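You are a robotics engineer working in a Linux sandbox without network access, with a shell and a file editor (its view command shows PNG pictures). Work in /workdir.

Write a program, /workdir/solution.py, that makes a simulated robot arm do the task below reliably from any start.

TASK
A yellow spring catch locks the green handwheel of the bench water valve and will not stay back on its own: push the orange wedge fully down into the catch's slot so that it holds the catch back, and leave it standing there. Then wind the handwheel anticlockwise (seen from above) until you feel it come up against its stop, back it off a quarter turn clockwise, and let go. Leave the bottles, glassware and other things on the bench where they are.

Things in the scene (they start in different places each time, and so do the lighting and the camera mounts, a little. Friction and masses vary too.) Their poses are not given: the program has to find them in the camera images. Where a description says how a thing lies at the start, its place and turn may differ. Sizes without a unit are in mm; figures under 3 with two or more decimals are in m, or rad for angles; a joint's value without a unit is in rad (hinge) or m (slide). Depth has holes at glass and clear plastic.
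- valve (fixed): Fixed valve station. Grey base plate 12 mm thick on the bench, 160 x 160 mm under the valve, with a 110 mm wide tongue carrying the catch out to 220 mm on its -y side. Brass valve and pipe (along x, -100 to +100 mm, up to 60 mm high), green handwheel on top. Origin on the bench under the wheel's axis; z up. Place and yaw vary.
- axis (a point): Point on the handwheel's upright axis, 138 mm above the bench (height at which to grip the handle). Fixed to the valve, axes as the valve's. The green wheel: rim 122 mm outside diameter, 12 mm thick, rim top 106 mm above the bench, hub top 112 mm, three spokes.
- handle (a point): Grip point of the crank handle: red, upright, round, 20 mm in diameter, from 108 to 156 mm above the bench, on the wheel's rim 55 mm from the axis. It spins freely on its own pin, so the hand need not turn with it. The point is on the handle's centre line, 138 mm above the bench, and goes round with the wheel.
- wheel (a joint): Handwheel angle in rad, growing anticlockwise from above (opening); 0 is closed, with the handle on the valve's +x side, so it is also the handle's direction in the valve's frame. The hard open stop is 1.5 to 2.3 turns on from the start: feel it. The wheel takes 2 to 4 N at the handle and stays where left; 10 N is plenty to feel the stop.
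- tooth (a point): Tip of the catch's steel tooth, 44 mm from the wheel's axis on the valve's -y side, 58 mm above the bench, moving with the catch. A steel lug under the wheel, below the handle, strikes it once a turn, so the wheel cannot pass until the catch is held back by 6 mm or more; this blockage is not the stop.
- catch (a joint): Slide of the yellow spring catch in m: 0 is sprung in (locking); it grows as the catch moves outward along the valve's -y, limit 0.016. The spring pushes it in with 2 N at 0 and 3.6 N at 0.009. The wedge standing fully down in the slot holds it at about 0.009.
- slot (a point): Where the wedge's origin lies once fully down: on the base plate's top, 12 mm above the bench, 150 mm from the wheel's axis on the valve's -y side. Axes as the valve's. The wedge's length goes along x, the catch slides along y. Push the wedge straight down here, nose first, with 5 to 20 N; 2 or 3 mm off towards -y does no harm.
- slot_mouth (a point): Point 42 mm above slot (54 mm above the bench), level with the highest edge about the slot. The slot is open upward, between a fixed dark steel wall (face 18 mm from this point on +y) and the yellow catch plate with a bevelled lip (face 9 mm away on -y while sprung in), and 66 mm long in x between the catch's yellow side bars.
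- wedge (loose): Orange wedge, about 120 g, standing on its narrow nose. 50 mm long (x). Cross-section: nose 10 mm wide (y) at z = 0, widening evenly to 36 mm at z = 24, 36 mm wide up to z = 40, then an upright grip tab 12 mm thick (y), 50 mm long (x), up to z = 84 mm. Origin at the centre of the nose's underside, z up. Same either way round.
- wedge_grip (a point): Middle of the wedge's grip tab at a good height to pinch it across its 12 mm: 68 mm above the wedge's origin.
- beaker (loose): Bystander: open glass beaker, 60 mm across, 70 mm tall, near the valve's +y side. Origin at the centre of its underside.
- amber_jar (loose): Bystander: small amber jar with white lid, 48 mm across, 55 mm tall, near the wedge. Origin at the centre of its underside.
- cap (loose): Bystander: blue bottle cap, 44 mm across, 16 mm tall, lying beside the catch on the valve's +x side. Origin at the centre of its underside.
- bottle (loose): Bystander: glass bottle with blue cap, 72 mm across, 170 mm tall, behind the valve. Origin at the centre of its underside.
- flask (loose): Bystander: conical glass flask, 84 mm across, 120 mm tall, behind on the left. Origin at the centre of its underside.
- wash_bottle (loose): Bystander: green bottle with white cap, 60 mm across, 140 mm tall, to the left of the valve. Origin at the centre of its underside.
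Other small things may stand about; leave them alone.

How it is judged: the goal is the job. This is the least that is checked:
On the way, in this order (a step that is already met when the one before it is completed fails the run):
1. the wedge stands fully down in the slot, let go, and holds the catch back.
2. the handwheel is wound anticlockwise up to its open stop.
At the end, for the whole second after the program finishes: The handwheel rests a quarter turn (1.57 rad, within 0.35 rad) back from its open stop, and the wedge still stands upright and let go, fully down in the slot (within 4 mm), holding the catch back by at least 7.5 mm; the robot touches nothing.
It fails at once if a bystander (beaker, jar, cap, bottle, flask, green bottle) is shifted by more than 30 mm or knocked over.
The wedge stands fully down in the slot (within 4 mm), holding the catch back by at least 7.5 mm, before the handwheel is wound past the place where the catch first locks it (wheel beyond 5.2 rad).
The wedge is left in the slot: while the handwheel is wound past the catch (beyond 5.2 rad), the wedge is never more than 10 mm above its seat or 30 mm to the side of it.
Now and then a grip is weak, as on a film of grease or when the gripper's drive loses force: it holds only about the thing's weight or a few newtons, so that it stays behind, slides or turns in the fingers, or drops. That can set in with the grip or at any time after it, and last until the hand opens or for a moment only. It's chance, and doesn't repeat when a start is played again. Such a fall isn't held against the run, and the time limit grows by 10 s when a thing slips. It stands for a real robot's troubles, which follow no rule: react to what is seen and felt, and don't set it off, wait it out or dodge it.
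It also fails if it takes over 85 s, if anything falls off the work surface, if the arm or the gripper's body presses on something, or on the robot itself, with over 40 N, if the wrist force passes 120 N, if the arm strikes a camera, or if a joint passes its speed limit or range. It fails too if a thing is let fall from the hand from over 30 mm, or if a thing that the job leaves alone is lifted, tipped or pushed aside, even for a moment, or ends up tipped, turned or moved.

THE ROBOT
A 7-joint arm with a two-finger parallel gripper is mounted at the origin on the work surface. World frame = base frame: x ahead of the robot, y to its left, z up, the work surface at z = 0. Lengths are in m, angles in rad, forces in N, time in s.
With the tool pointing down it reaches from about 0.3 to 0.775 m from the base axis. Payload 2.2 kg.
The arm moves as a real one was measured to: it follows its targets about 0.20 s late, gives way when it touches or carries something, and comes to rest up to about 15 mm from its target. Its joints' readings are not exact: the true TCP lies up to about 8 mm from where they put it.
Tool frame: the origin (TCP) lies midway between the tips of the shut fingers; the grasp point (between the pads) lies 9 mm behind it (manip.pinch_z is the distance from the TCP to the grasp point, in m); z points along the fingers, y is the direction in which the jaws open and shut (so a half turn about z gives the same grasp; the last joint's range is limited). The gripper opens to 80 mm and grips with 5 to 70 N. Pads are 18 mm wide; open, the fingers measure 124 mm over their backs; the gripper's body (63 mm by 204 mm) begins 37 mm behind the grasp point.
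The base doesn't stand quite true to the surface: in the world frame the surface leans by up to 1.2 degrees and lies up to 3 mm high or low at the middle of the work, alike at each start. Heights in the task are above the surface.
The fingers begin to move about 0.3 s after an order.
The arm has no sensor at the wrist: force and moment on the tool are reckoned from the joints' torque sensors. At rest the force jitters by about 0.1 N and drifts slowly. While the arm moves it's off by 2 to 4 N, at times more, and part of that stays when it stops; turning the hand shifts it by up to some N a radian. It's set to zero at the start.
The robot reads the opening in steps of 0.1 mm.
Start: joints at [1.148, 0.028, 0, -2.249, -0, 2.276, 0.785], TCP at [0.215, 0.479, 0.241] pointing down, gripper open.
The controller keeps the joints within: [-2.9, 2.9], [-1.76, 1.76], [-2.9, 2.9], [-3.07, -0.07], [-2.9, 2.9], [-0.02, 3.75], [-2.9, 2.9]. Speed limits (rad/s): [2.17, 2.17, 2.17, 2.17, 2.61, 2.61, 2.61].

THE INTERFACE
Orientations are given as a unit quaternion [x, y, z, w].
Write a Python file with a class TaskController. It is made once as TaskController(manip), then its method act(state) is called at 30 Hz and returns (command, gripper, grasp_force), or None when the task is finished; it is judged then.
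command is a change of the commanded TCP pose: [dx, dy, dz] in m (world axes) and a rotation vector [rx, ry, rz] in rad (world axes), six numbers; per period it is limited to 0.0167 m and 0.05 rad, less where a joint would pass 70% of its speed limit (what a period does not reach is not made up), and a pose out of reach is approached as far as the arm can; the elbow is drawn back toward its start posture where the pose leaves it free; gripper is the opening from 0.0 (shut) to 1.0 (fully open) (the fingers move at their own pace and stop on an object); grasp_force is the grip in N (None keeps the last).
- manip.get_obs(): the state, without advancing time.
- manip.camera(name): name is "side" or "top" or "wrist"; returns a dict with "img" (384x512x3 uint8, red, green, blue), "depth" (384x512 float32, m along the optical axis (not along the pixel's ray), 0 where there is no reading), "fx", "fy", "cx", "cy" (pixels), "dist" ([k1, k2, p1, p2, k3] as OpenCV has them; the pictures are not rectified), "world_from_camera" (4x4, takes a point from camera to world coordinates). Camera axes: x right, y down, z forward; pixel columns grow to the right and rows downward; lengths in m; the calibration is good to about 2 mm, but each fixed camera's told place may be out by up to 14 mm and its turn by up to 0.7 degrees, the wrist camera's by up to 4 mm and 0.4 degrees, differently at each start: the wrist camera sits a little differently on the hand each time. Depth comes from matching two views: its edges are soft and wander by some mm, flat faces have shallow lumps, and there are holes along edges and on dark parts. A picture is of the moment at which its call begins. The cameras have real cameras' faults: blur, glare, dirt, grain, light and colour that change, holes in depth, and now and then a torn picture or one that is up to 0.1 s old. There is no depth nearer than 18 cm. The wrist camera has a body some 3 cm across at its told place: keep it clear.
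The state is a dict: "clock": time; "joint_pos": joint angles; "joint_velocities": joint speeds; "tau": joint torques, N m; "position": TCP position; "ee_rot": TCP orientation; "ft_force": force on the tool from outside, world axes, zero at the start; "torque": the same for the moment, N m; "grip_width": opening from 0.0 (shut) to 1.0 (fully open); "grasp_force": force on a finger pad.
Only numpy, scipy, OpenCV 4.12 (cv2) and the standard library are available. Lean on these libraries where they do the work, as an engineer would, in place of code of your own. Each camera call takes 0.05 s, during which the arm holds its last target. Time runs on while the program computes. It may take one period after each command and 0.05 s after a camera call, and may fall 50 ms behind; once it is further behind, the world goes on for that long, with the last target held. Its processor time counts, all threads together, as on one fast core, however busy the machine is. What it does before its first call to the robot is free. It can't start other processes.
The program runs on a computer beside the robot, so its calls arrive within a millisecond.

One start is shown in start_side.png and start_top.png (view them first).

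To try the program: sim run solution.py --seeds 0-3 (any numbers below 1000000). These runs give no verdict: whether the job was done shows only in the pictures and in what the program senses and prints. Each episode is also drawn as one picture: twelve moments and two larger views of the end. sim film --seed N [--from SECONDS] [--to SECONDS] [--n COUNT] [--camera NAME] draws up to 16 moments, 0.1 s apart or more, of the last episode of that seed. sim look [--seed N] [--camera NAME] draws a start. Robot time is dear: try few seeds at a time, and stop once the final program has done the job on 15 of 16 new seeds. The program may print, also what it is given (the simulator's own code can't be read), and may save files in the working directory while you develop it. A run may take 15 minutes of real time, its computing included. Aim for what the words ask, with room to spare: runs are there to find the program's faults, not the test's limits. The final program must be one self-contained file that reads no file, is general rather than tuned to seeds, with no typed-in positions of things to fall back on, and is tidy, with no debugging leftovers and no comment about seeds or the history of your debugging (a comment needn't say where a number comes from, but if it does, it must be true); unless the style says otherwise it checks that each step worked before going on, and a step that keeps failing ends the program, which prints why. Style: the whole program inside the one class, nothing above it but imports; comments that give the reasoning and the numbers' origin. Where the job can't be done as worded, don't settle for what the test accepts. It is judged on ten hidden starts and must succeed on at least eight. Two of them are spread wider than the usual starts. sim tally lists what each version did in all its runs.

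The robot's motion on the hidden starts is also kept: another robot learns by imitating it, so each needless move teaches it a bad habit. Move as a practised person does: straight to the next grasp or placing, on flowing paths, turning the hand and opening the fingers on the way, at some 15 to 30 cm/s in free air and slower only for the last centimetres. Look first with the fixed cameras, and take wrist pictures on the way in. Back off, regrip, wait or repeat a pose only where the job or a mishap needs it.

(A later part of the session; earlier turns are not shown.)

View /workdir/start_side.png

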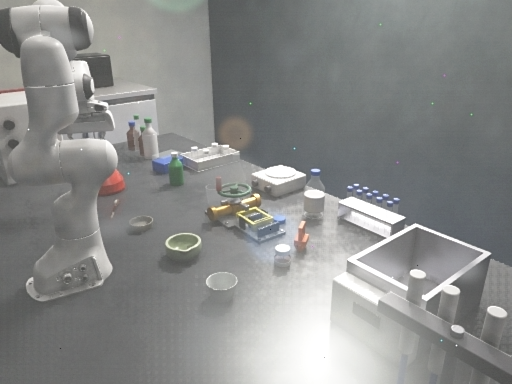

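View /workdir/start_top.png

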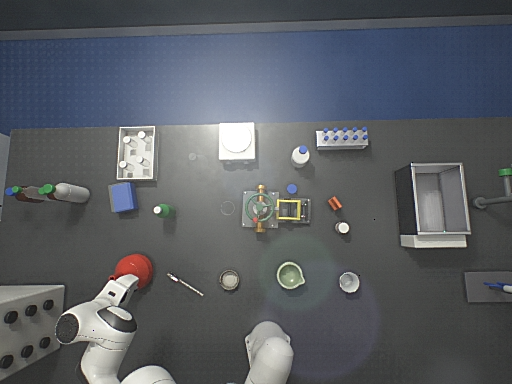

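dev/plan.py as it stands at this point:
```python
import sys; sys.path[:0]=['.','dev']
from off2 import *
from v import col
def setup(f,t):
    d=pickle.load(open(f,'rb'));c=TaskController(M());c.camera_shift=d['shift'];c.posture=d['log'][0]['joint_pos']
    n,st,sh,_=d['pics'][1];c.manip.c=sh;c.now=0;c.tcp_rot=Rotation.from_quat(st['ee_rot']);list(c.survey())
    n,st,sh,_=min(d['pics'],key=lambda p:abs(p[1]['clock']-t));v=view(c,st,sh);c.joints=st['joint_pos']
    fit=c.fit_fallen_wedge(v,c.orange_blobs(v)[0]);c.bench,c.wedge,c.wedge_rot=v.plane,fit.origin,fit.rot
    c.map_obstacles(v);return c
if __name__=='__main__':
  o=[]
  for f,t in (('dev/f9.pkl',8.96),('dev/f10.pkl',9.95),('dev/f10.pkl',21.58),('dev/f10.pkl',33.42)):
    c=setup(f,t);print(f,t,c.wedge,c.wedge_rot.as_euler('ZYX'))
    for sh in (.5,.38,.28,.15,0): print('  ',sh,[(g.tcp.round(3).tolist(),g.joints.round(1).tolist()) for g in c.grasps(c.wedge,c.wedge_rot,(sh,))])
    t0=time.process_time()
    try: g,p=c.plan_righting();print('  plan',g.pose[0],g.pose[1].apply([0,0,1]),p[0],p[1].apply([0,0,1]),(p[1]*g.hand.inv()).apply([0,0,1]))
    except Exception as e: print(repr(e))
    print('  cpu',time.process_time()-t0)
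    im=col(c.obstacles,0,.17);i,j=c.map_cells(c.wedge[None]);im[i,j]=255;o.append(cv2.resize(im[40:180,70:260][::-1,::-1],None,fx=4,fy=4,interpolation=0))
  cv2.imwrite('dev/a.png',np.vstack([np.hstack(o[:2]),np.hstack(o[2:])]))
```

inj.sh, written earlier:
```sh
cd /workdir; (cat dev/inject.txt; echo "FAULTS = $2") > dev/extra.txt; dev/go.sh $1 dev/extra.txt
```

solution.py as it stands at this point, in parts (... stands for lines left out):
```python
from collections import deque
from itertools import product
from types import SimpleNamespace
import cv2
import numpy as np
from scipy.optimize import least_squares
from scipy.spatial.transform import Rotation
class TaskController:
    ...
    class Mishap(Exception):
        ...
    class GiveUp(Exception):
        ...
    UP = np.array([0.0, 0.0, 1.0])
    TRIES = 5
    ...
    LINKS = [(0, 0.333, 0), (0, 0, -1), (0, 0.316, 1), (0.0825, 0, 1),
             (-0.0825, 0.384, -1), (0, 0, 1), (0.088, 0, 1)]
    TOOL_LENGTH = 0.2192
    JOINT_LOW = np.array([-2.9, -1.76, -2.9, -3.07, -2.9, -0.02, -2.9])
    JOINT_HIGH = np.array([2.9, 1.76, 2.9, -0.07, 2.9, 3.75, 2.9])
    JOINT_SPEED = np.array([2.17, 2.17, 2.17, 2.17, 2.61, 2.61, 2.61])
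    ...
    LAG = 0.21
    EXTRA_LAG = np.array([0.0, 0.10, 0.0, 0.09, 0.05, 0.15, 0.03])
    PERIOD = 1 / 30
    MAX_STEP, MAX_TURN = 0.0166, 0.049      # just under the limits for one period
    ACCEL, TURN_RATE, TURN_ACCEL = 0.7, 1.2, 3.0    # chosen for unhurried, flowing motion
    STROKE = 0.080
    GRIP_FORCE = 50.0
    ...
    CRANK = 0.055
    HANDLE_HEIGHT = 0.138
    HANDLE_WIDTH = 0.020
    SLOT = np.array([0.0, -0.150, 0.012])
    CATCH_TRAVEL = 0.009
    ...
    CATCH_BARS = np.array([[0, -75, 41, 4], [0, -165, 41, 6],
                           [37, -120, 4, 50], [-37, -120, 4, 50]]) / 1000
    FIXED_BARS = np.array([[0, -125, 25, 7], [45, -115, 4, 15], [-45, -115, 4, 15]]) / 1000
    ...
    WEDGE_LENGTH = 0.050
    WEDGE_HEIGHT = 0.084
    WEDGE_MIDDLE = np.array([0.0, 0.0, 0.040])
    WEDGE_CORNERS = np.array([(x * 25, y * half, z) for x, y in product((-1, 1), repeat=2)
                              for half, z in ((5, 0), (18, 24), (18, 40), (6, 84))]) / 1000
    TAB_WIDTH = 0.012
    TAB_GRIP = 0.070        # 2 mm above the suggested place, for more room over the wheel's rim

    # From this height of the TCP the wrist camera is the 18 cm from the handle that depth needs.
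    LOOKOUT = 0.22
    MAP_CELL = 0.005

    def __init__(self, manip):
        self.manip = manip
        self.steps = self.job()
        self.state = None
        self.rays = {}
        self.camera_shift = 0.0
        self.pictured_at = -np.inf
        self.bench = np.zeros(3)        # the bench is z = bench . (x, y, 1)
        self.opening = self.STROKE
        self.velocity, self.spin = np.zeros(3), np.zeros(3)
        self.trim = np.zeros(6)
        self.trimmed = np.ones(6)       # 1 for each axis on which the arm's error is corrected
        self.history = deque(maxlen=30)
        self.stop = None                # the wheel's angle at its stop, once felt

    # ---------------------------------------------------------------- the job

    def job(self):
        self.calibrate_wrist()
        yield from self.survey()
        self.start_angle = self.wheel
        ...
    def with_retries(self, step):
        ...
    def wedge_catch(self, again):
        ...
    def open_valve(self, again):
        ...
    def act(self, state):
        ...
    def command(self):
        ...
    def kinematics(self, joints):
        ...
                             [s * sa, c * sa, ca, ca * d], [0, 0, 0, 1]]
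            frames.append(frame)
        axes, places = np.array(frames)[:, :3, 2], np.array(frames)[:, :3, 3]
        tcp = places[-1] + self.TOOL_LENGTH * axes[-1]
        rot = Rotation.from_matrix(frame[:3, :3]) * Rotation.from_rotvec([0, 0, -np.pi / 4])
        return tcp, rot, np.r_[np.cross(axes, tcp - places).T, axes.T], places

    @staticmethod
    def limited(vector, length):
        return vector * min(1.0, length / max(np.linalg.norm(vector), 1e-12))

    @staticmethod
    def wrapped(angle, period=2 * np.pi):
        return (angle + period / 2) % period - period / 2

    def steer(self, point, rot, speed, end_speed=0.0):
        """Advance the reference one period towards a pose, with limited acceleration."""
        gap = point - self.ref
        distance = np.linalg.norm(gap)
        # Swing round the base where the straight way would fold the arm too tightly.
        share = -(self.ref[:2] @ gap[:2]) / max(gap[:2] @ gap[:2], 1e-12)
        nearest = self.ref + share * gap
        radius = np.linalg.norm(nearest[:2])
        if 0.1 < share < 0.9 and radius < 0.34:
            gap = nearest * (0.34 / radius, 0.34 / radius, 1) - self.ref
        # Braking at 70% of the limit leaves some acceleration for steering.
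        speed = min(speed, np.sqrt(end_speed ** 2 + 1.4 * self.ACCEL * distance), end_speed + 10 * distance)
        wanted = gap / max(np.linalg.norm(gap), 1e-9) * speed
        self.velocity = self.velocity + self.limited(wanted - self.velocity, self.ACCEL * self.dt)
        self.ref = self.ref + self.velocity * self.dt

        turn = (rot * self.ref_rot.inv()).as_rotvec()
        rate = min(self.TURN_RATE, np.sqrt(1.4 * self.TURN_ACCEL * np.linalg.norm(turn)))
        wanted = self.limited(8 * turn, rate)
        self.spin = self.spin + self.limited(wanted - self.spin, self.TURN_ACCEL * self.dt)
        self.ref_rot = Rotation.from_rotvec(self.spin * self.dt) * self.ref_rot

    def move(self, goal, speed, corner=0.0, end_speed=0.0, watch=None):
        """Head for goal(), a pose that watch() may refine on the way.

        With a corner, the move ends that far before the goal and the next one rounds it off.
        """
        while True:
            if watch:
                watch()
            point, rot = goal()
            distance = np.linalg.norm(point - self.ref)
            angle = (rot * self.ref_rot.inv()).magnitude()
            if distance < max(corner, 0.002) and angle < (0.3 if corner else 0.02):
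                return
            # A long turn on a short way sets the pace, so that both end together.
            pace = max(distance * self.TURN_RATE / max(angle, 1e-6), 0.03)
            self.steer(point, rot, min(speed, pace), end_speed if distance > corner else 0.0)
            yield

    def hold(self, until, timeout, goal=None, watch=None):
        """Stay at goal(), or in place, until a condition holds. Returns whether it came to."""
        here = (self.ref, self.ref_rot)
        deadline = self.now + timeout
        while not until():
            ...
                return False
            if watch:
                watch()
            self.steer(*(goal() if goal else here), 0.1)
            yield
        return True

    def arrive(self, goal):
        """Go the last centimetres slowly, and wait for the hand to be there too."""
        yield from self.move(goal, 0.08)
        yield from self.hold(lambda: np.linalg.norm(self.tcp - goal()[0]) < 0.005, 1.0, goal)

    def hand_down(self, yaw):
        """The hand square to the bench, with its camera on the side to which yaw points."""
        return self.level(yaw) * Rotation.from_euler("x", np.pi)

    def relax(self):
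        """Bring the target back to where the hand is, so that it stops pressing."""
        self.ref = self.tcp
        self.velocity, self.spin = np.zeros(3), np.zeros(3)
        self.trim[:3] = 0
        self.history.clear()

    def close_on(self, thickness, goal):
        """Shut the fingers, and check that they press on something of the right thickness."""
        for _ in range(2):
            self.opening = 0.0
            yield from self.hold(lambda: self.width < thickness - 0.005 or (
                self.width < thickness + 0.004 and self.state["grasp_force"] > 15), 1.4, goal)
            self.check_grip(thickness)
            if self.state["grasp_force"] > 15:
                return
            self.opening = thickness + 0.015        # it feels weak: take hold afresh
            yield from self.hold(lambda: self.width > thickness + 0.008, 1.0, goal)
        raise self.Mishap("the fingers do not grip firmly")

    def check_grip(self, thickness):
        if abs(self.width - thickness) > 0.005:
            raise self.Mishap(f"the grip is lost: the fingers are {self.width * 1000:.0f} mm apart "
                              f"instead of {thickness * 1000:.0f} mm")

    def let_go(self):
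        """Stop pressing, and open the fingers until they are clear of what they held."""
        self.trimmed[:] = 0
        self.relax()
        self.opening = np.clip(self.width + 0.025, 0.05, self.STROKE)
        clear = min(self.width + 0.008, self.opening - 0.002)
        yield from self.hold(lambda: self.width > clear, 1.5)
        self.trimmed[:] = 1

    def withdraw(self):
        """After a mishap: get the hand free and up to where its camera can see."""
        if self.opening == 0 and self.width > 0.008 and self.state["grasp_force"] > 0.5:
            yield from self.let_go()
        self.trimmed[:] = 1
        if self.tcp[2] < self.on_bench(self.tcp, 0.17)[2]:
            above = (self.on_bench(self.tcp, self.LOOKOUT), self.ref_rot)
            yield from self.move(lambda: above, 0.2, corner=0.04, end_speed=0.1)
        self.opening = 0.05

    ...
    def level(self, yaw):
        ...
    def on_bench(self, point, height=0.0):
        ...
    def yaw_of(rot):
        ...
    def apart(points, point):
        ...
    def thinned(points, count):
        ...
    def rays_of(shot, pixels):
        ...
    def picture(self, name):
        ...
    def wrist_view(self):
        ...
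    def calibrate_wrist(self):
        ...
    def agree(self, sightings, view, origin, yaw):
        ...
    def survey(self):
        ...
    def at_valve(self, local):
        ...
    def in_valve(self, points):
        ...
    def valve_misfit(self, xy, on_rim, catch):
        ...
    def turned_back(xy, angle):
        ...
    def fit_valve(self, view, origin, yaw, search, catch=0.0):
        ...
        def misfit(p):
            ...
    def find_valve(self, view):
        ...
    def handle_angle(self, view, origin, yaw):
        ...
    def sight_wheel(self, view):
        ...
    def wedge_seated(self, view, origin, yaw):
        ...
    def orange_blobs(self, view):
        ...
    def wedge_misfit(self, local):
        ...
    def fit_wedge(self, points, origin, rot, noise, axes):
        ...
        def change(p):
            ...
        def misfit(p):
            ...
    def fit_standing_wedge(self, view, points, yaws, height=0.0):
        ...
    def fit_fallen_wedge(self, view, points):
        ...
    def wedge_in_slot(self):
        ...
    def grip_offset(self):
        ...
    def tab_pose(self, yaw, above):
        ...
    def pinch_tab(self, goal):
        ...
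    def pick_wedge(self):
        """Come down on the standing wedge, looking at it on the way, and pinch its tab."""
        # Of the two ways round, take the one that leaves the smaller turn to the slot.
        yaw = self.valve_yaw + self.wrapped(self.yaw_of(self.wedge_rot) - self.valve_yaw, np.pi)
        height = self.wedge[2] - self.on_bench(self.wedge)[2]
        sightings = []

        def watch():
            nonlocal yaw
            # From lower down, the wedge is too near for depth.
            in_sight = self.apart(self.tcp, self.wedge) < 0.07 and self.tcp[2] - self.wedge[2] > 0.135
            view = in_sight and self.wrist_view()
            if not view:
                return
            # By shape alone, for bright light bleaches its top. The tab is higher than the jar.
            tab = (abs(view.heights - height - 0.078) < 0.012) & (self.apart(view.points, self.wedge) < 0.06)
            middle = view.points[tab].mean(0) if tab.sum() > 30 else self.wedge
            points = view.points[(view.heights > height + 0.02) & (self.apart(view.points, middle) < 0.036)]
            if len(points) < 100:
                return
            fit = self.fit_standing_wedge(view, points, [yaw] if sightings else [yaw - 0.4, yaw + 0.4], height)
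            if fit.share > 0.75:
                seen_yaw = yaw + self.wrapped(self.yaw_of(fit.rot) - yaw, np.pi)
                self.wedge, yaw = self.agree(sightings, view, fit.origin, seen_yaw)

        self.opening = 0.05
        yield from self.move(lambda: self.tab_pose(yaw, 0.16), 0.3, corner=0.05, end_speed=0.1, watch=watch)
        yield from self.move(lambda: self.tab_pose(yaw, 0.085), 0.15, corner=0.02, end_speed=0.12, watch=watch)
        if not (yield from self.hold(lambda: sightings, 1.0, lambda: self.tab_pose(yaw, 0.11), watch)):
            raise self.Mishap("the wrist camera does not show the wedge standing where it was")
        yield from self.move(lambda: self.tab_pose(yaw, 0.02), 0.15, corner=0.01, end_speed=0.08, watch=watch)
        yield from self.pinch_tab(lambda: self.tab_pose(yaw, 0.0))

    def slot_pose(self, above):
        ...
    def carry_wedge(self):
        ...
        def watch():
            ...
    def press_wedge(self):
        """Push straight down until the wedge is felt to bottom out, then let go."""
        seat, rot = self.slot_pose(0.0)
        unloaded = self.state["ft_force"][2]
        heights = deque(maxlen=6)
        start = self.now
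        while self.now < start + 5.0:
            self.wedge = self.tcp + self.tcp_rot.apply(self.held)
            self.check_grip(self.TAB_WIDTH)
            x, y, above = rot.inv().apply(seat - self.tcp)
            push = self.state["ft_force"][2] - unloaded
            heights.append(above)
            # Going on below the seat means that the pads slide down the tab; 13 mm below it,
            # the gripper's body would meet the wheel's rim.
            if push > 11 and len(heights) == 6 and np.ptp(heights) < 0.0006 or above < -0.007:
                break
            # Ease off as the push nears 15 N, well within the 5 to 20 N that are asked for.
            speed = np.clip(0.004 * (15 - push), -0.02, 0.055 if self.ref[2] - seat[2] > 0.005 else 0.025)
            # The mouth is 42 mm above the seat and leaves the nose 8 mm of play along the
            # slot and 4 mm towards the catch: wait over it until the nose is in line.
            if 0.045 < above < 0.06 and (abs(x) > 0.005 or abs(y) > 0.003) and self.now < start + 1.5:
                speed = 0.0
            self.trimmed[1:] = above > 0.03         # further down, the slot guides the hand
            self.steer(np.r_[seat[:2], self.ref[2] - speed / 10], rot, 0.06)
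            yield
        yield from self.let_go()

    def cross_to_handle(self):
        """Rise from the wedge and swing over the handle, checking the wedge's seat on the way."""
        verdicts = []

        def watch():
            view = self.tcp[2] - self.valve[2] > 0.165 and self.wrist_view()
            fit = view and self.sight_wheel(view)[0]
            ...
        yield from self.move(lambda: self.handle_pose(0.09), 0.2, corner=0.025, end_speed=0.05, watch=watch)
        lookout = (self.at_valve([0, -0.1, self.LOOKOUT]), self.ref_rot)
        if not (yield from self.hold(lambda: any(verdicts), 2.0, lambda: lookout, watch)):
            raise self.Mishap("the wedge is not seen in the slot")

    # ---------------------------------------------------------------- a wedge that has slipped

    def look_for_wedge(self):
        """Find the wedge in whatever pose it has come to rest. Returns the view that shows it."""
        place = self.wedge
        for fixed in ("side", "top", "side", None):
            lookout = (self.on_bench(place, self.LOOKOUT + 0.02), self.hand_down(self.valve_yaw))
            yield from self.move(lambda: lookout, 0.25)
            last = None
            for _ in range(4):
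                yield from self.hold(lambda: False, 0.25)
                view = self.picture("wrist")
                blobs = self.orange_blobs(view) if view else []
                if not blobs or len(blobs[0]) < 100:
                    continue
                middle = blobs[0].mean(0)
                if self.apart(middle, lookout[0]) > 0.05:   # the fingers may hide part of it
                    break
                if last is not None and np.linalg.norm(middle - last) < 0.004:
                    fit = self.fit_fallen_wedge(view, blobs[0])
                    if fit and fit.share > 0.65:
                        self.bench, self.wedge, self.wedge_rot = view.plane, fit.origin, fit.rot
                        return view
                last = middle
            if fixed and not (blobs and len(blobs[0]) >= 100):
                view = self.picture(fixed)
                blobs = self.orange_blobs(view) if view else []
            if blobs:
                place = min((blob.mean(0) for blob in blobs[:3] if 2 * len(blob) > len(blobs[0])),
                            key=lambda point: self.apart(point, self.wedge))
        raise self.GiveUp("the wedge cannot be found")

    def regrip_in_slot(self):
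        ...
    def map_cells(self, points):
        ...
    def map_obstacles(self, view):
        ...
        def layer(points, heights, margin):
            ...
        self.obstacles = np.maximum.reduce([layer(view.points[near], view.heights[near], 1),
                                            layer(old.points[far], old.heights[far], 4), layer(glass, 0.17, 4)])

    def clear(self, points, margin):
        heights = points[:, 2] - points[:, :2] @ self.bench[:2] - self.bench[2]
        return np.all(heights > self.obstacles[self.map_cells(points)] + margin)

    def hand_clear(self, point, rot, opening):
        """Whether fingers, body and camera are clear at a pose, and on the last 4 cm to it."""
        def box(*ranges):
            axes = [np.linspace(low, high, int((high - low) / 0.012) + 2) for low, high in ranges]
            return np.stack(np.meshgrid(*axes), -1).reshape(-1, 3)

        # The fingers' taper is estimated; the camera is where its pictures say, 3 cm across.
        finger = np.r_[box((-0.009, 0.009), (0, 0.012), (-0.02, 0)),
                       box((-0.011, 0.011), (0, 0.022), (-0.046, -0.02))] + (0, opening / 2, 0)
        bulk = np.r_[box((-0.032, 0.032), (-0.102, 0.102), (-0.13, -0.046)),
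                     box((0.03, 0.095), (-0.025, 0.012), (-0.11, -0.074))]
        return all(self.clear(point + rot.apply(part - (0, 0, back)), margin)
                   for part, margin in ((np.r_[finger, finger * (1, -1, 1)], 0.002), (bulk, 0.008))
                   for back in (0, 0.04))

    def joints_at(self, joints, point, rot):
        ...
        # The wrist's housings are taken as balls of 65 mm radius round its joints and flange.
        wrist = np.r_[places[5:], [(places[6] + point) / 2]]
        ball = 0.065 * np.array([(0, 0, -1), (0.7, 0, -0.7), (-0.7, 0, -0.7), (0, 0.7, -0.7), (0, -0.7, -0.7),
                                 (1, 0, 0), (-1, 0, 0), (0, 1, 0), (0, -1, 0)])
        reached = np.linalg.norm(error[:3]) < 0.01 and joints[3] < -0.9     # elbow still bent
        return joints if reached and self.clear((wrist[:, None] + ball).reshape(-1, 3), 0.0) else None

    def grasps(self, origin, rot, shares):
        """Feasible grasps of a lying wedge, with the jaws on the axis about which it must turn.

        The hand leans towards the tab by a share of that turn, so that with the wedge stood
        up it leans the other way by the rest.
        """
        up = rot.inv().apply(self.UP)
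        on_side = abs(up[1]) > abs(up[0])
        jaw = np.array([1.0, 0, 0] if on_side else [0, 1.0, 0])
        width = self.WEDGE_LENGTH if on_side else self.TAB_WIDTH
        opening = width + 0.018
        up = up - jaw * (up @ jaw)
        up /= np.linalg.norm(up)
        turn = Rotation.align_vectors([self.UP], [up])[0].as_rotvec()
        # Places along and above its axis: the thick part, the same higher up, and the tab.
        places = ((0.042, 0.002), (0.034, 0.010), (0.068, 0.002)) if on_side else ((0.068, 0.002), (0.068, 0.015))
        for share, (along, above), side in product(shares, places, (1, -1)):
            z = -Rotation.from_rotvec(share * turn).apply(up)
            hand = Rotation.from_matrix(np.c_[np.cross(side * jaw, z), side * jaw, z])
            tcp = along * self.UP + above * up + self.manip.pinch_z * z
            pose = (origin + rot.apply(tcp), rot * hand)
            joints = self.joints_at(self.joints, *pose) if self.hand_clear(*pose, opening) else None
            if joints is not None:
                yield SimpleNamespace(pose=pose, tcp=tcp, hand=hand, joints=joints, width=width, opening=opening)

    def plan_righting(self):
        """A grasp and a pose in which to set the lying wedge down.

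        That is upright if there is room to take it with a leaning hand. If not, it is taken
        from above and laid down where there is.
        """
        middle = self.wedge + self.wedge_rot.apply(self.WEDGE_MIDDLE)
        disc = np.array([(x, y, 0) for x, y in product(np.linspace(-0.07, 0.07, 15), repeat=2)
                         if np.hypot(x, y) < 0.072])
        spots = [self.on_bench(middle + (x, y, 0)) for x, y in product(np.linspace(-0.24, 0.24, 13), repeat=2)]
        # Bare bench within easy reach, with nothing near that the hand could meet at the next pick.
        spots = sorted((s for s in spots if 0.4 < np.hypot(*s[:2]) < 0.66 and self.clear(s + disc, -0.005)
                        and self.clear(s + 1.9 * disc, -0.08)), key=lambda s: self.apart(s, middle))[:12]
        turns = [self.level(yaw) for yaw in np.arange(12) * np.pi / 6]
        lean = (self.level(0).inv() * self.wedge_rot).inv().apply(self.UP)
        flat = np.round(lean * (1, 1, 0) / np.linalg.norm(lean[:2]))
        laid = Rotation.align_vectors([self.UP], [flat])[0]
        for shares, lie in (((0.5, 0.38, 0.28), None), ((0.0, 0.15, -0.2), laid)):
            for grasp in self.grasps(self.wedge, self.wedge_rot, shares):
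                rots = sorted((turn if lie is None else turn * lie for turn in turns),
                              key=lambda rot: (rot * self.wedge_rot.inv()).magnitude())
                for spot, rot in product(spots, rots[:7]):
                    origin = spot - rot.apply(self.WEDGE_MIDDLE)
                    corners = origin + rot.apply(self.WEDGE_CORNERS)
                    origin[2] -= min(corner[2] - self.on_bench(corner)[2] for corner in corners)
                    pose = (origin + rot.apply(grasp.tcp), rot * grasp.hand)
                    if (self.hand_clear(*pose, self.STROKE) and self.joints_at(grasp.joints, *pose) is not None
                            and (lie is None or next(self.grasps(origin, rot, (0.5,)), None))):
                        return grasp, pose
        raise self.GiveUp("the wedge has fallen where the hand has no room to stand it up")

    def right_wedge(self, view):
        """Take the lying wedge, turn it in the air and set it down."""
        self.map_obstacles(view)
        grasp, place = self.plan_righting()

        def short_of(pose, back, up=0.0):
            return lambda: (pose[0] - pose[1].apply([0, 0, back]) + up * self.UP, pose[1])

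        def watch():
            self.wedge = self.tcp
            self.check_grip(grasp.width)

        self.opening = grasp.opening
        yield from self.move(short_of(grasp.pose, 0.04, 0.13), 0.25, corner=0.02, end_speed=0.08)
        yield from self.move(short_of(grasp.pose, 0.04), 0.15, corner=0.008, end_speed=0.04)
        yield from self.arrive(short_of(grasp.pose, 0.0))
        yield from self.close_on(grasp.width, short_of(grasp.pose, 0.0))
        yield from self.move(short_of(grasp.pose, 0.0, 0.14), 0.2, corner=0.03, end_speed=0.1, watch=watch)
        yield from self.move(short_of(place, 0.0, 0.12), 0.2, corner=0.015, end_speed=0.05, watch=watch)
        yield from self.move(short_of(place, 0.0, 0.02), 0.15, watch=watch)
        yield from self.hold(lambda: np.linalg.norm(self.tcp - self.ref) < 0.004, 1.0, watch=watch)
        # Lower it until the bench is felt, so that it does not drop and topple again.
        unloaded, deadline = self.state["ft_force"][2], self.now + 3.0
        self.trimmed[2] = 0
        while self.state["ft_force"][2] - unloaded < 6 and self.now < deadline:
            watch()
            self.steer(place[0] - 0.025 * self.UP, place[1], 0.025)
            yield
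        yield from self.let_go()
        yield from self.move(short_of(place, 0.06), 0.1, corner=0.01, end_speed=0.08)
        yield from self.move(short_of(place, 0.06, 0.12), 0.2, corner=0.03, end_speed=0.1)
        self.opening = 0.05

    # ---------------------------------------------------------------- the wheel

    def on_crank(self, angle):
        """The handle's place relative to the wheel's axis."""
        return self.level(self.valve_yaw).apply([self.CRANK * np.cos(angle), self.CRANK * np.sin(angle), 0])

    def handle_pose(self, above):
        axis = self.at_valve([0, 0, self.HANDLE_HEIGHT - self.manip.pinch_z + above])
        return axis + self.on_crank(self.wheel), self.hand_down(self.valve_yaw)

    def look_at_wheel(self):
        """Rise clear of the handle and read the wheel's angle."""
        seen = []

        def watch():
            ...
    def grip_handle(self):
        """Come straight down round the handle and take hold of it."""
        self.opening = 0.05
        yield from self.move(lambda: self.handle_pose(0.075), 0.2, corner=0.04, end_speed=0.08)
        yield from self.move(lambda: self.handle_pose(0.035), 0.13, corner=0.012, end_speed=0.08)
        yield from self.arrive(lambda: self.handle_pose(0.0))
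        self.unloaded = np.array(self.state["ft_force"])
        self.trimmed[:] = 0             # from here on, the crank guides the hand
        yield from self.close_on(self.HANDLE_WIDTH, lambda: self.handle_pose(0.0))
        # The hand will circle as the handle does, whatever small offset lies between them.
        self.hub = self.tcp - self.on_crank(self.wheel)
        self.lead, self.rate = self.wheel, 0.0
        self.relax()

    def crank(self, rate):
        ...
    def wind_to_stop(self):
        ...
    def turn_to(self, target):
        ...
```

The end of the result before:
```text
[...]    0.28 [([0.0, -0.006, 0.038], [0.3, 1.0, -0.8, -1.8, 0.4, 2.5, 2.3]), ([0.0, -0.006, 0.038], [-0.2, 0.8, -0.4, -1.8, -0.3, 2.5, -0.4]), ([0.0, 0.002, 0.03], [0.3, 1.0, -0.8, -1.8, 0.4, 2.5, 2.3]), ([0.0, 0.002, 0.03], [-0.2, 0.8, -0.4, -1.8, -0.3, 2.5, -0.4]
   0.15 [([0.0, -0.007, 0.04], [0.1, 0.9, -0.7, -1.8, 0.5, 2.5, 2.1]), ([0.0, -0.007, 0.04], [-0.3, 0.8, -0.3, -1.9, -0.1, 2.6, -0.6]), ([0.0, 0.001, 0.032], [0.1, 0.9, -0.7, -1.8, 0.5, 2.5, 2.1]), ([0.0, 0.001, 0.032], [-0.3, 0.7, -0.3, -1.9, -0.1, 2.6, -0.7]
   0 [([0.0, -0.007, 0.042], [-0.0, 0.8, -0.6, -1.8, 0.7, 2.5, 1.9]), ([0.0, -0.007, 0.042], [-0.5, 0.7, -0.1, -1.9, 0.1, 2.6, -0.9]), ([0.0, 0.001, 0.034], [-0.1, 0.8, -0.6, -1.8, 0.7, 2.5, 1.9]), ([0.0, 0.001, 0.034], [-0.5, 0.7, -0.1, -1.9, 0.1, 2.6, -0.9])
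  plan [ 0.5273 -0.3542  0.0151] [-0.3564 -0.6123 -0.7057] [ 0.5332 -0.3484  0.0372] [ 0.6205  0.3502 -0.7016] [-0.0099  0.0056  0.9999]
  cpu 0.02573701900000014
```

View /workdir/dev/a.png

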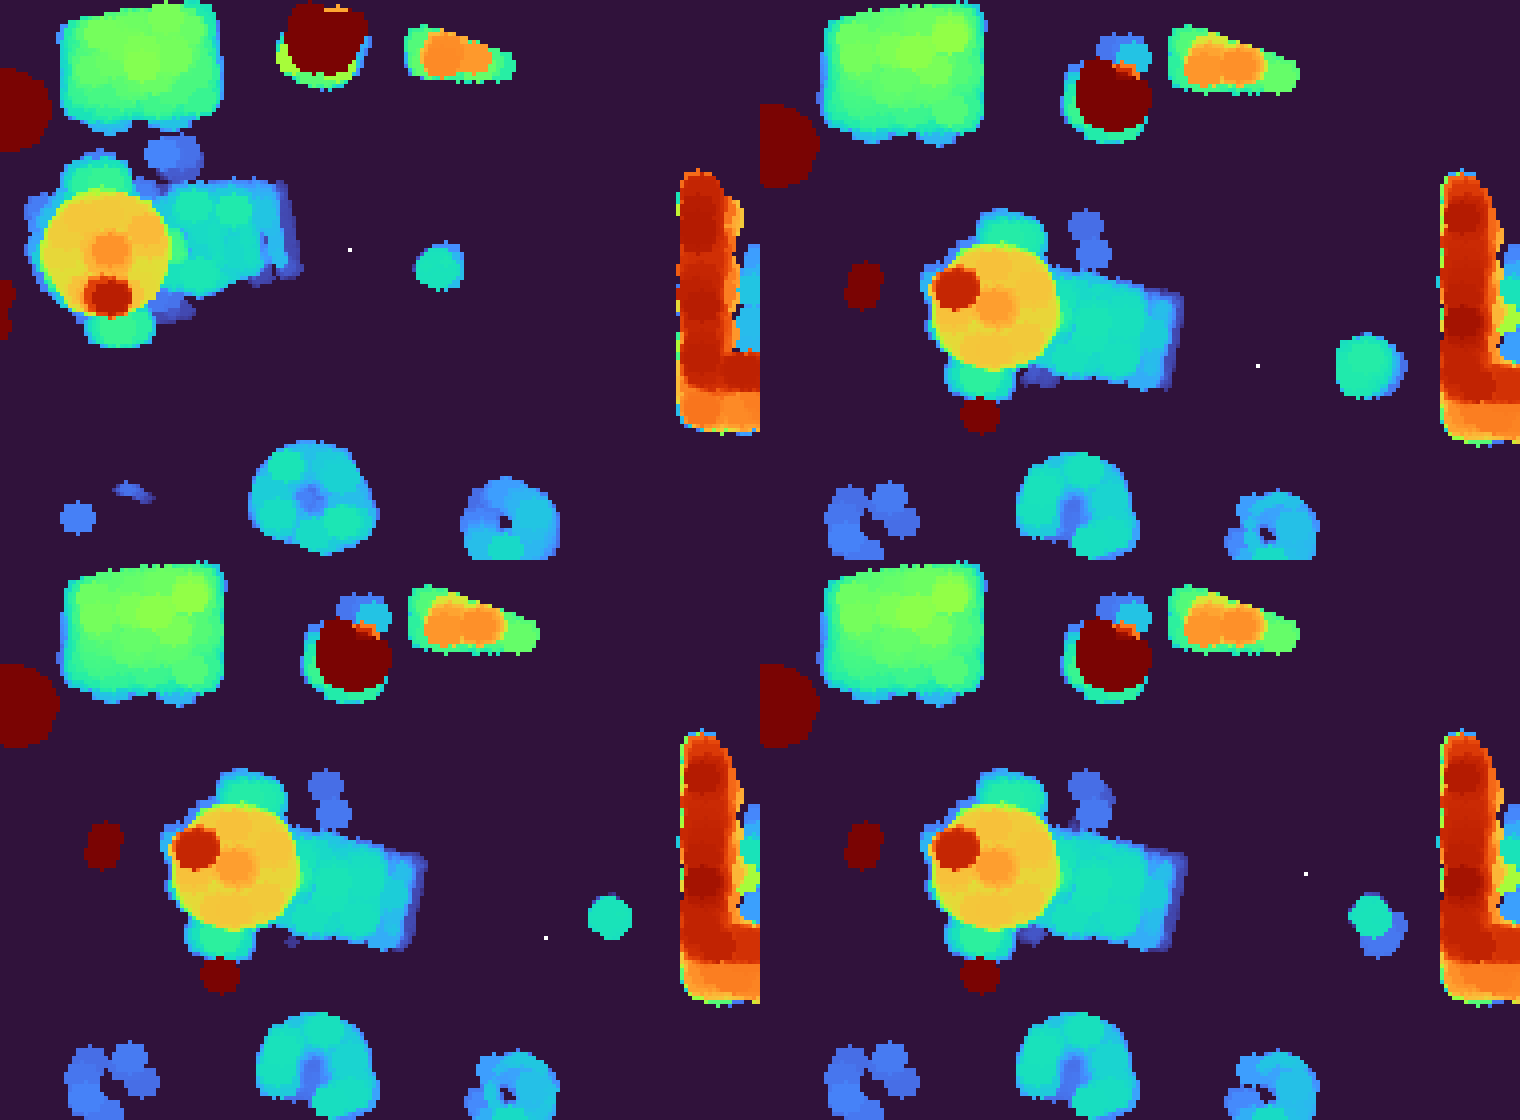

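```bash
cd /workdir; python3 - <<'E'
s=open('solution.py').read()
def rep(a,b):
    global s
    assert s.count(a)==1,a
    s=s.replace(a,b)
def between(a,b,new):
    global s
    i=s.index(a);j=s.index(b,i);s=s[:i]+new+s[j:]
between("    def arrive(self","    def hand_down",'''    def arrive(self, goal):
        """Go the last centimetres slowly, until the hand is in line and nearly there.

        It covers the rest while the fingers, which are slow to start, get going.
        """
        def nearly():
            x, y, z = self.tcp_rot.inv().apply(goal()[0] - self.tcp)
            return np.hypot(x, y) < 0.005 and abs(z) < 0.012

        yield from self.move(goal, 0.08, corner=0.004)
        yield from self.hold(nearly, 1.0, goal)

''')
between("    def close_on(self","    def check_grip",'''    def close_on(self, thickness, goal):
        """Shut the fingers, and check that they press on something of the right thickness."""
        def firm():
            return self.width < thickness + 0.004 and self.state["grasp_force"] > 15

        def tare():
            # The force reading drifts with the arm's pose, so zero it just before the touch.
            if self.width > thickness + 0.008:
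                self.unloaded = np.array(self.state["ft_force"])

        for _ in range(2):
            self.opening = 0.0
            yield from self.hold(lambda: firm() or self.width < thickness - 0.005, 1.4, goal, tare)
            self.check_grip(thickness)
            if firm():
                return
            self.opening = thickness + 0.015        # it feels weak: take hold afresh
            yield from self.hold(lambda: self.width > thickness + 0.008, 1.0, goal)
        raise self.Mishap("the fingers do not grip firmly")

''')
between("        if self.opening == 0 and self.width > 0.008","        self.trimmed[:] = 1\n        if self.tcp[2]",'''        if not self.trimmed.all():
            self.relax()
        if self.opening == 0 and not (yield from self.hold(lambda: self.width < 0.008, 0.2)):
            yield from self.let_go()
''')
rep("""        self.unloaded = np.array(self.state["ft_force"])
        self.trimmed[:] = 0             # from here on, the crank guides the hand
        yield from self.close_on(self.HANDLE_WIDTH, lambda: self.handle_pose(0.0))
""","""        yield from self.close_on(self.HANDLE_WIDTH, lambda: self.handle_pose(0.0))
        self.trimmed[:] = 0             # from here on, the crank guides the hand
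""")
rep("""            self.steer(np.r_[seat[:2], self.ref[2] - speed / 10], rot, 0.06)
            yield
        yield from self.let_go()
""","""            self.steer(np.r_[seat[:2], self.ref[2] - speed / 10], rot, 0.06)
            yield
        # A wedge that has slid in the fingers bottoms out at most 25 mm early. Stopped higher
        # than that, it has turned in them and stands on the slot's edge, where it might topple.
        if above > 0.029:
            self.trimmed[:] = 1
            home = (self.on_bench(self.wedge_start) - rot.apply(self.held), self.hand_down(self.pick_yaw))
            yield from self.set_down(home, self.TAB_WIDTH, 0.06)
            raise self.Mishap("the wedge's nose met the edge of the slot")
        yield from self.let_go()
""")
rep("""home = (self.on_bench(self.wedge_start) - rot.apply(self.held), self.hand_down(self.pick_yaw))
            yield from self.set_down(home, self.TAB_WIDTH, 0.06)""","""yield from self.set_down(self.picked_at, self.TAB_WIDTH)""")
rep("""        yield from self.pinch_tab(lambda: self.tab_pose(yaw, 0.0))
""","""        yield from self.pinch_tab(lambda: self.tab_pose(yaw, 0.0))
        self.picked_at = self.tab_pose(yaw, 0.0)
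""")
between("    def hand_clear(self","    def grasps(self",'''    @staticmethod
    def box(*ranges):
        """Points that fill a box, about 1 cm apart."""
        axes = [np.linspace(low, high, int((high - low) / 0.012) + 2) for low, high in ranges]
        return np.stack(np.meshgrid(*axes), -1).reshape(-1, 3)

    def hand_clear(self, pose, opening):
        """Whether fingers, body and camera are clear of everything at a pose."""
        point, rot = pose
        finger = self.finger + (0, opening / 2, 0)
        return (self.clear(point + rot.apply(np.r_[finger, finger * (1, -1, 1)]), 0.002)
                and self.clear(point + rot.apply(self.bulk), 0.008))

    def short_of(self, pose, back, up=0.0):
        """A pose drawn back along the fingers and raised."""
        return pose[0] - pose[1].apply([0, 0, back]) + up * self.UP, pose[1]

    def rehearse(self, joints, poses, opening):
        """The joints after moving through some poses, roughly as the controller will do it.

        None if on the way a joint nears its limit, the wrist flips, or something is too close.
        """
        if not all(self.hand_clear(pose, opening) for pose in poses):
            return None
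        # The wrist's housings are taken as balls of 65 mm radius round its joints and flange.
        ball = 0.065 * np.array([(0, 0, -1), (0.7, 0, -0.7), (-0.7, 0, -0.7), (0, 0.7, -0.7), (0, -0.7, -0.7),
                                 (1, 0, 0), (-1, 0, 0), (0, 1, 0), (0, -1, 0)])
        for point, rot in poses:
            start, start_rot = self.kinematics(joints)[:2]
            turn = (rot * start_rot.inv()).as_rotvec()
            for share in np.r_[np.linspace(0, 1, 3 + int(np.linalg.norm(turn) / 0.25))[1:], 1]:
                at, at_rot, jacobian, places = self.kinematics(joints)
                pose = (start + share * (point - start), Rotation.from_rotvec(share * turn) * start_rot)
                error = np.r_[pose[0] - at, (pose[1] * at_rot.inv()).as_rotvec()]
                pull = 0.1 * (self.posture - joints)
                joints = joints + pull + np.linalg.pinv(jacobian) @ (error - jacobian @ pull)
                wrist = np.r_[places[5:], [(places[6] + at) / 2]]
                if (np.any(joints < self.JOINT_LOW + 0.15) or np.any(joints > self.JOINT_HIGH - 0.15)
                        or abs(joints[4]) > 1.6 or joints[3] > -0.9 or not self.hand_clear(pose, opening)
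                        or not self.clear((wrist[:, None] + ball).reshape(-1, 3), 0.0)):
                    return None
        return joints

''')
rep("""            joints = self.joints_at(self.joints, *pose) if self.hand_clear(*pose, opening) else None
""","""            path = [self.short_of(pose, 0.04, self.TRANSIT), self.short_of(pose, 0.04), pose,
                    self.short_of(pose, 0.0, self.TRANSIT)]
            joints = self.rehearse(self.joints, path, opening)
""")
rep("""                    if (self.hand_clear(*pose, self.STROKE) and self.joints_at(grasp.joints, *pose) is not None
""","""                    path = [self.short_of(pose, 0.0, self.TRANSIT), pose, self.short_of(pose, 0.06),
                            self.short_of(pose, 0.06, self.TRANSIT), self.lookout_over(spot)]
                    if (self.rehearse(grasp.joints, path, grasp.width + 0.025) is not None
""")
rep("""            lookout = (self.on_bench(place, self.LOOKOUT + 0.02), self.hand_down(self.valve_yaw))
""","""            lookout = self.lookout_over(place)
""")
rep("""    def look_for_wedge(self):""","""    def lookout_over(self, place):
        return self.on_bench(place, self.LOOKOUT + 0.02), self.hand_down(self.valve_yaw)

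    def look_for_wedge(self):""")
between("        def short_of(pose, back, up=0.0):\n            return lambda","    # ---------------------------------------------------------------- the wheel",'''        self.opening = grasp.opening
        yield from self.move(lambda: self.short_of(grasp.pose, 0.04, self.TRANSIT), 0.25, corner=0.02, end_speed=0.08)
        yield from self.move(lambda: self.short_of(grasp.pose, 0.04), 0.15, corner=0.008, end_speed=0.04)
        yield from self.arrive(lambda: grasp.pose)
        yield from self.close_on(grasp.width, lambda: grasp.pose)
        yield from self.set_down(place, grasp.width)

    def set_down(self, pose, width):
        """Lift the held wedge, put it on the bench with the hand at about this pose, and leave it."""
        def watch():
            self.wedge = self.tcp
            self.check_grip(width)

        lifted = (np.r_[self.ref[:2], max(self.ref[2], pose[0][2]) + self.TRANSIT], self.ref_rot)
        yield from self.move(lambda: lifted, 0.2, corner=0.03, end_speed=0.1, watch=watch)
        yield from self.move(lambda: self.short_of(pose, 0.0, self.TRANSIT), 0.2, 0.015, 0.05, watch)
        yield from self.move(lambda: self.short_of(pose, 0.0, 0.03), 0.15, 0.005, 0.03, watch)
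        # Lower it until the bench is felt, so that it does not drop and topple.
        unloaded, deadline = self.state["ft_force"][2], self.now + 3.0
        self.trimmed[2] = 0
        while self.state["ft_force"][2] - unloaded < 7 and self.now < deadline:
            watch()
            self.steer(*self.short_of(pose, 0.0, -0.025), 0.03)
            yield
        yield from self.let_go()
        yield from self.move(lambda: self.short_of(pose, 0.06), 0.1, corner=0.01, end_speed=0.08)
        yield from self.move(lambda: self.short_of(pose, 0.06, self.TRANSIT), 0.2, corner=0.03, end_speed=0.1)
        self.opening = 0.05

''')
rep("""        grasp, place = self.plan_righting()

""","""        grasp, place = self.plan_righting()
""")
rep("""    MAP_CELL = 0.005
""","""    TRANSIT = 0.14          # lift at which a fallen wedge is turned, clear of the valve
    MAP_CELL = 0.005
""")
rep("""        self.stop = None                # the wheel's angle at its stop, once felt
""","""        self.stop = None                # the wheel's angle at its stop, once felt
        # The hand in the tool's frame. The fingers' taper is an estimate; the camera's box runs
        # from the body out past the camera's told place, 77 mm along x and 92 mm behind the TCP.
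        self.finger = np.r_[self.box((-0.009, 0.009), (0, 0.012), (-0.02, 0)),
                            self.box((-0.011, 0.011), (0, 0.022), (-0.046, -0.02))]
        self.bulk = np.r_[self.box((-0.032, 0.032), (-0.102, 0.102), (-0.13, -0.046)),
                          self.box((0.03, 0.095), (-0.025, 0.012), (-0.11, -0.074))]
""")
open('solution.py','w').write(s)
E
python3 dev/plan.py | grep -v '^   0' | cut -c1-260
dev/inj.sh 9 "[('carry_wedge',0.9,0.016,0.25)]";  dev/inj.sh 11 "[('press_wedge',0.5,0.0122,1.2),('turn_to',0.1,0.04,0.5)]";  dev/inj.sh 12 "[('carry_wedge',0.0,0.0125,0.6)]"; python3 dev/sum.py 9 11 12
```

```text
dev/f9.pkl 8.96 [ 0.5873 -0.137   0.0233] [1.7922 0.0105 1.5507]
  plan [ 0.6282 -0.1278  0.0174] [ 0.0023 -0.0103 -0.9999] [ 0.6264 -0.1664  0.0176] [ 0.0198 -0.0239 -0.9995] [ 0.      1.     -0.0038]
  cpu 0.12652487499999987
dev/f10.pkl 9.95 [ 0.4432 -0.3205  0.0065] [-2.0574 -0.0179  1.0875]
  plan [ 0.4198 -0.3078  0.0243] [ 0.3473 -0.2023 -0.9157] [ 0.4104 -0.3066  0.0334] [ 0.319   0.5365 -0.7813] [-0.0087  0.0053  0.9999]
  cpu 0.037071171000000014
dev/f10.pkl 21.58 [ 0.429  -0.3838  0.0194] [2.6119 0.0031 1.5748]
  plan [ 0.4477 -0.3518  0.014 ] [-0.2824 -0.4874 -0.8262] [ 0.4519 -0.3047  0.0382] [ 0.4185  0.7141 -0.5611] [-0.0077  0.006   1.    ]
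  cpu 0.0850140429999997
dev/f10.pkl 33.42 [ 0.509  -0.3849  0.0195] [2.6057 0.0088 1.5746]
  plan [ 0.528  -0.3531  0.0141] [-0.2813 -0.488  -0.8262] [ 0.5321 -0.306   0.0383] [ 0.4197  0.7143 -0.5601] [-0.0099  0.0056  0.9999]
  cpu 0.12257728600000029
seed 9: ran (38.33 s, 0.23 s of it while the program computed)
  peaks (forces smoothed over 0.04 s; joint_speed as a share of its limit): {'wrist_N': 17.86, 'joint_speed': 0.73}
  printed:
    At 6.2 s: the grip is lost: the fingers are 7 mm apart instead of 12 mm.
    Done: the stop came after 1.78 turns, and the wheel rests 1.54 rad back from it.
seed 9 drawn, picture: /workdir/pics/film_21_9.png
1 run
seed 11: ran (27.55 s)
  peaks (forces smoothed over 0.04 s; joint_speed as a share of its limit): {'wrist_N': 18.71, 'joint_speed': 0.4}
  printed:
    At 20.8 s: the grip is lost: the fingers are 25 mm apart instead of 20 mm.
    Done: the stop came after 2.07 turns, and the wheel rests 1.55 rad back from it.
seed 11 drawn, picture: /workdir/pics/film_22_11.png
1 run
seed 12: ran (29.33 s, 0.13 s of it while the program computed)
  peaks (forces smoothed over 0.04 s; joint_speed as a share of its limit): {'wrist_N': 18.74, 'joint_speed': 0.6}
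  printed:
    At 6.0 s: the grip is lost: the fingers are 6 mm apart instead of 12 mm.
    Done: the stop came after 1.82 turns, and the wheel rests 1.52 rad back from it.
seed 12 drawn, picture: /workdir/pics/film_23_12.png
1 run
== 9 shift -0.5 survey@0.0 pick_wedg@0.1 carry_wed@4.6 withdraw@6.2 look_for_@6.5 right_wed@8.4 look_for_@17.2 pick_wedg@19.3 carry_wed@21.6 press_wed@23.4 cross_to_@26.1 grip_hand@27.5 wind_to_s@29.3 turn_to@34.4 let_go@35.7 look_at_w@36.2 @37.0
  turns 1.78 start 3.03 maxF(run) 6.4 seat [[0.9, -0.4, -11.9], [0.2, -0.2, 2.5], [1.0, -0.3, 3.1], [1.2, -0.6, 2.2]] handle [2.99, None, 3.04, 3.02, 3.03, 0.08]
  slot xy [(0, 6), (-8, -5), (-6, -4), (-6, -4), (-5, -3), (-4, -3), (-4, -2), (-4, -2), (-4, -2), (-3, -2), (-2, -1), (0, 0)] failed 0 wedge share [0.97, 0.97, 0.97, 0.98, 0.97, 0.94, 0.94, 0.59, 0.59, 0.94, 0.94, 0.59, 0.59, 0.46, 0.34, 0.94, 0.94, 0.3, 0.47, 0.47, 0.46, 0.28, 0.29, 0.28, 0.27, 0.24, 0.27, 0.28, 0.26, 0.93, 0.93, 0.93, 0.93, 0.93, 0.93, 0.93, 0.93, 0.33, 0.35, 0.36, 0.4, 0.31, 0.28, 0.3, 0.36, 0.43, 0.42, 0.38, 0.41, 0.42, 0.39, 0.4, 0.39, 0.98, 0.98, 0.97, 0.98, 0.98]
  grip force 0.0 50.0 widths [0.4, 1.0, 1.8, 3.8, 6.9, 11.6, 12.8, 13.9, 14.4, 15.6, 15.7, 15.8, 16.0, 19.1]
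  press: err0 [ 3.6 -4.8  0.2] dF max [ 3.4  4.  10.8] []
== 11 shift 0.0 survey@0.0 pick_wedg@0.1 carry_wed@5.5 press_wed@7.8 cross_to_@10.5 grip_hand@12.2 wind_to_s@13.9 turn_to@20.3 withdraw@20.8 look_at_w@22.0 grip_hand@22.4 turn_to@24.1 let_go@25.0 look_at_w@25.5 @26.2
  turns 2.08 start 1.12 maxF(run) 6.2 seat [[0.8, -0.4, -11.1], [0.4, -0.2, -2.1], [1.1, -0.3, -2.1], [1.1, -0.7, -1.7], [1.4, -0.8, -1.7]] handle [1.17, None, None, None, 1.14, 1.12, 1.23, 0.05]
  slot xy [(-24, 4), (-8, -2), (-6, -1), (-5, 0), (-4, 0), (-5, 0), (-4, 0), (-3, -1), (-2, 0), (-1, 1), (1, 1), (0, 0)] failed 0 wedge share [0.98, 0.98, 0.97, 0.97, 0.97]
  grip force 0.0 50.0 widths [11.6, 12.1, 12.2, 12.3, 19.1, 20.3, 22.4, 25.2, 28.3, 31.5, 34.8, 37.4, 38.7, 39.4]
  press: err0 [-0.  -5.5 -2.2] dF max [ 6.5  4.1 13.7] []
== 12 shift 1.2 survey@0.0 pick_wedg@0.1 carry_wed@5.0 withdraw@6.0 look_for_@6.8 pick_wedg@9.2 carry_wed@12.2 press_wed@14.5 cross_to_@17.1 grip_hand@18.6 wind_to_s@20.4 turn_to@25.7 let_go@26.8 look_at_w@27.2 @28.0
  turns 1.81 start 2.79 maxF(run) 7.0 seat [[0.7, 0.1, -3.1], [1.2, 0.1, 3.5], [1.3, -0.0, 2.6], [1.4, -0.4, 2.4]] handle [2.77, None, 2.81, 2.79, 2.79, 0.1]
  slot xy [(-13, 11), (-6, -3), (-4, -2), (-4, -1), (-4, -1), (-4, -1), (-4, -2), (-3, -1), (-2, 0), (0, 0)] failed 0 wedge share [0.97, 0.97, 0.98, 0.96, 0.97, 0.93, 0.93, 0.93, 0.93, 0.93, 0.93, 0.93, 0.93, 0.3, 0.23, 0.28, 0.37, 0.34, 0.35, 0.34, 0.37, 0.5, 0.5, 0.45, 0.39, 0.37, 0.48, 0.49, 0.45, 0.97, 0.97, 0.98, 0.98, 0.97, 0.95, 0.98, 0.98, 0.97]
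  grip force 0.0 50.0 widths [0.4, 0.8, 1.7, 3.4, 6.3, 9.1, 11.4, 11.6, 12.2, 12.3, 12.5, 19.1]
  press: err0 [ 1.1 -2.  -3.1] dF max [ 3.   4.6 10.8] []
```

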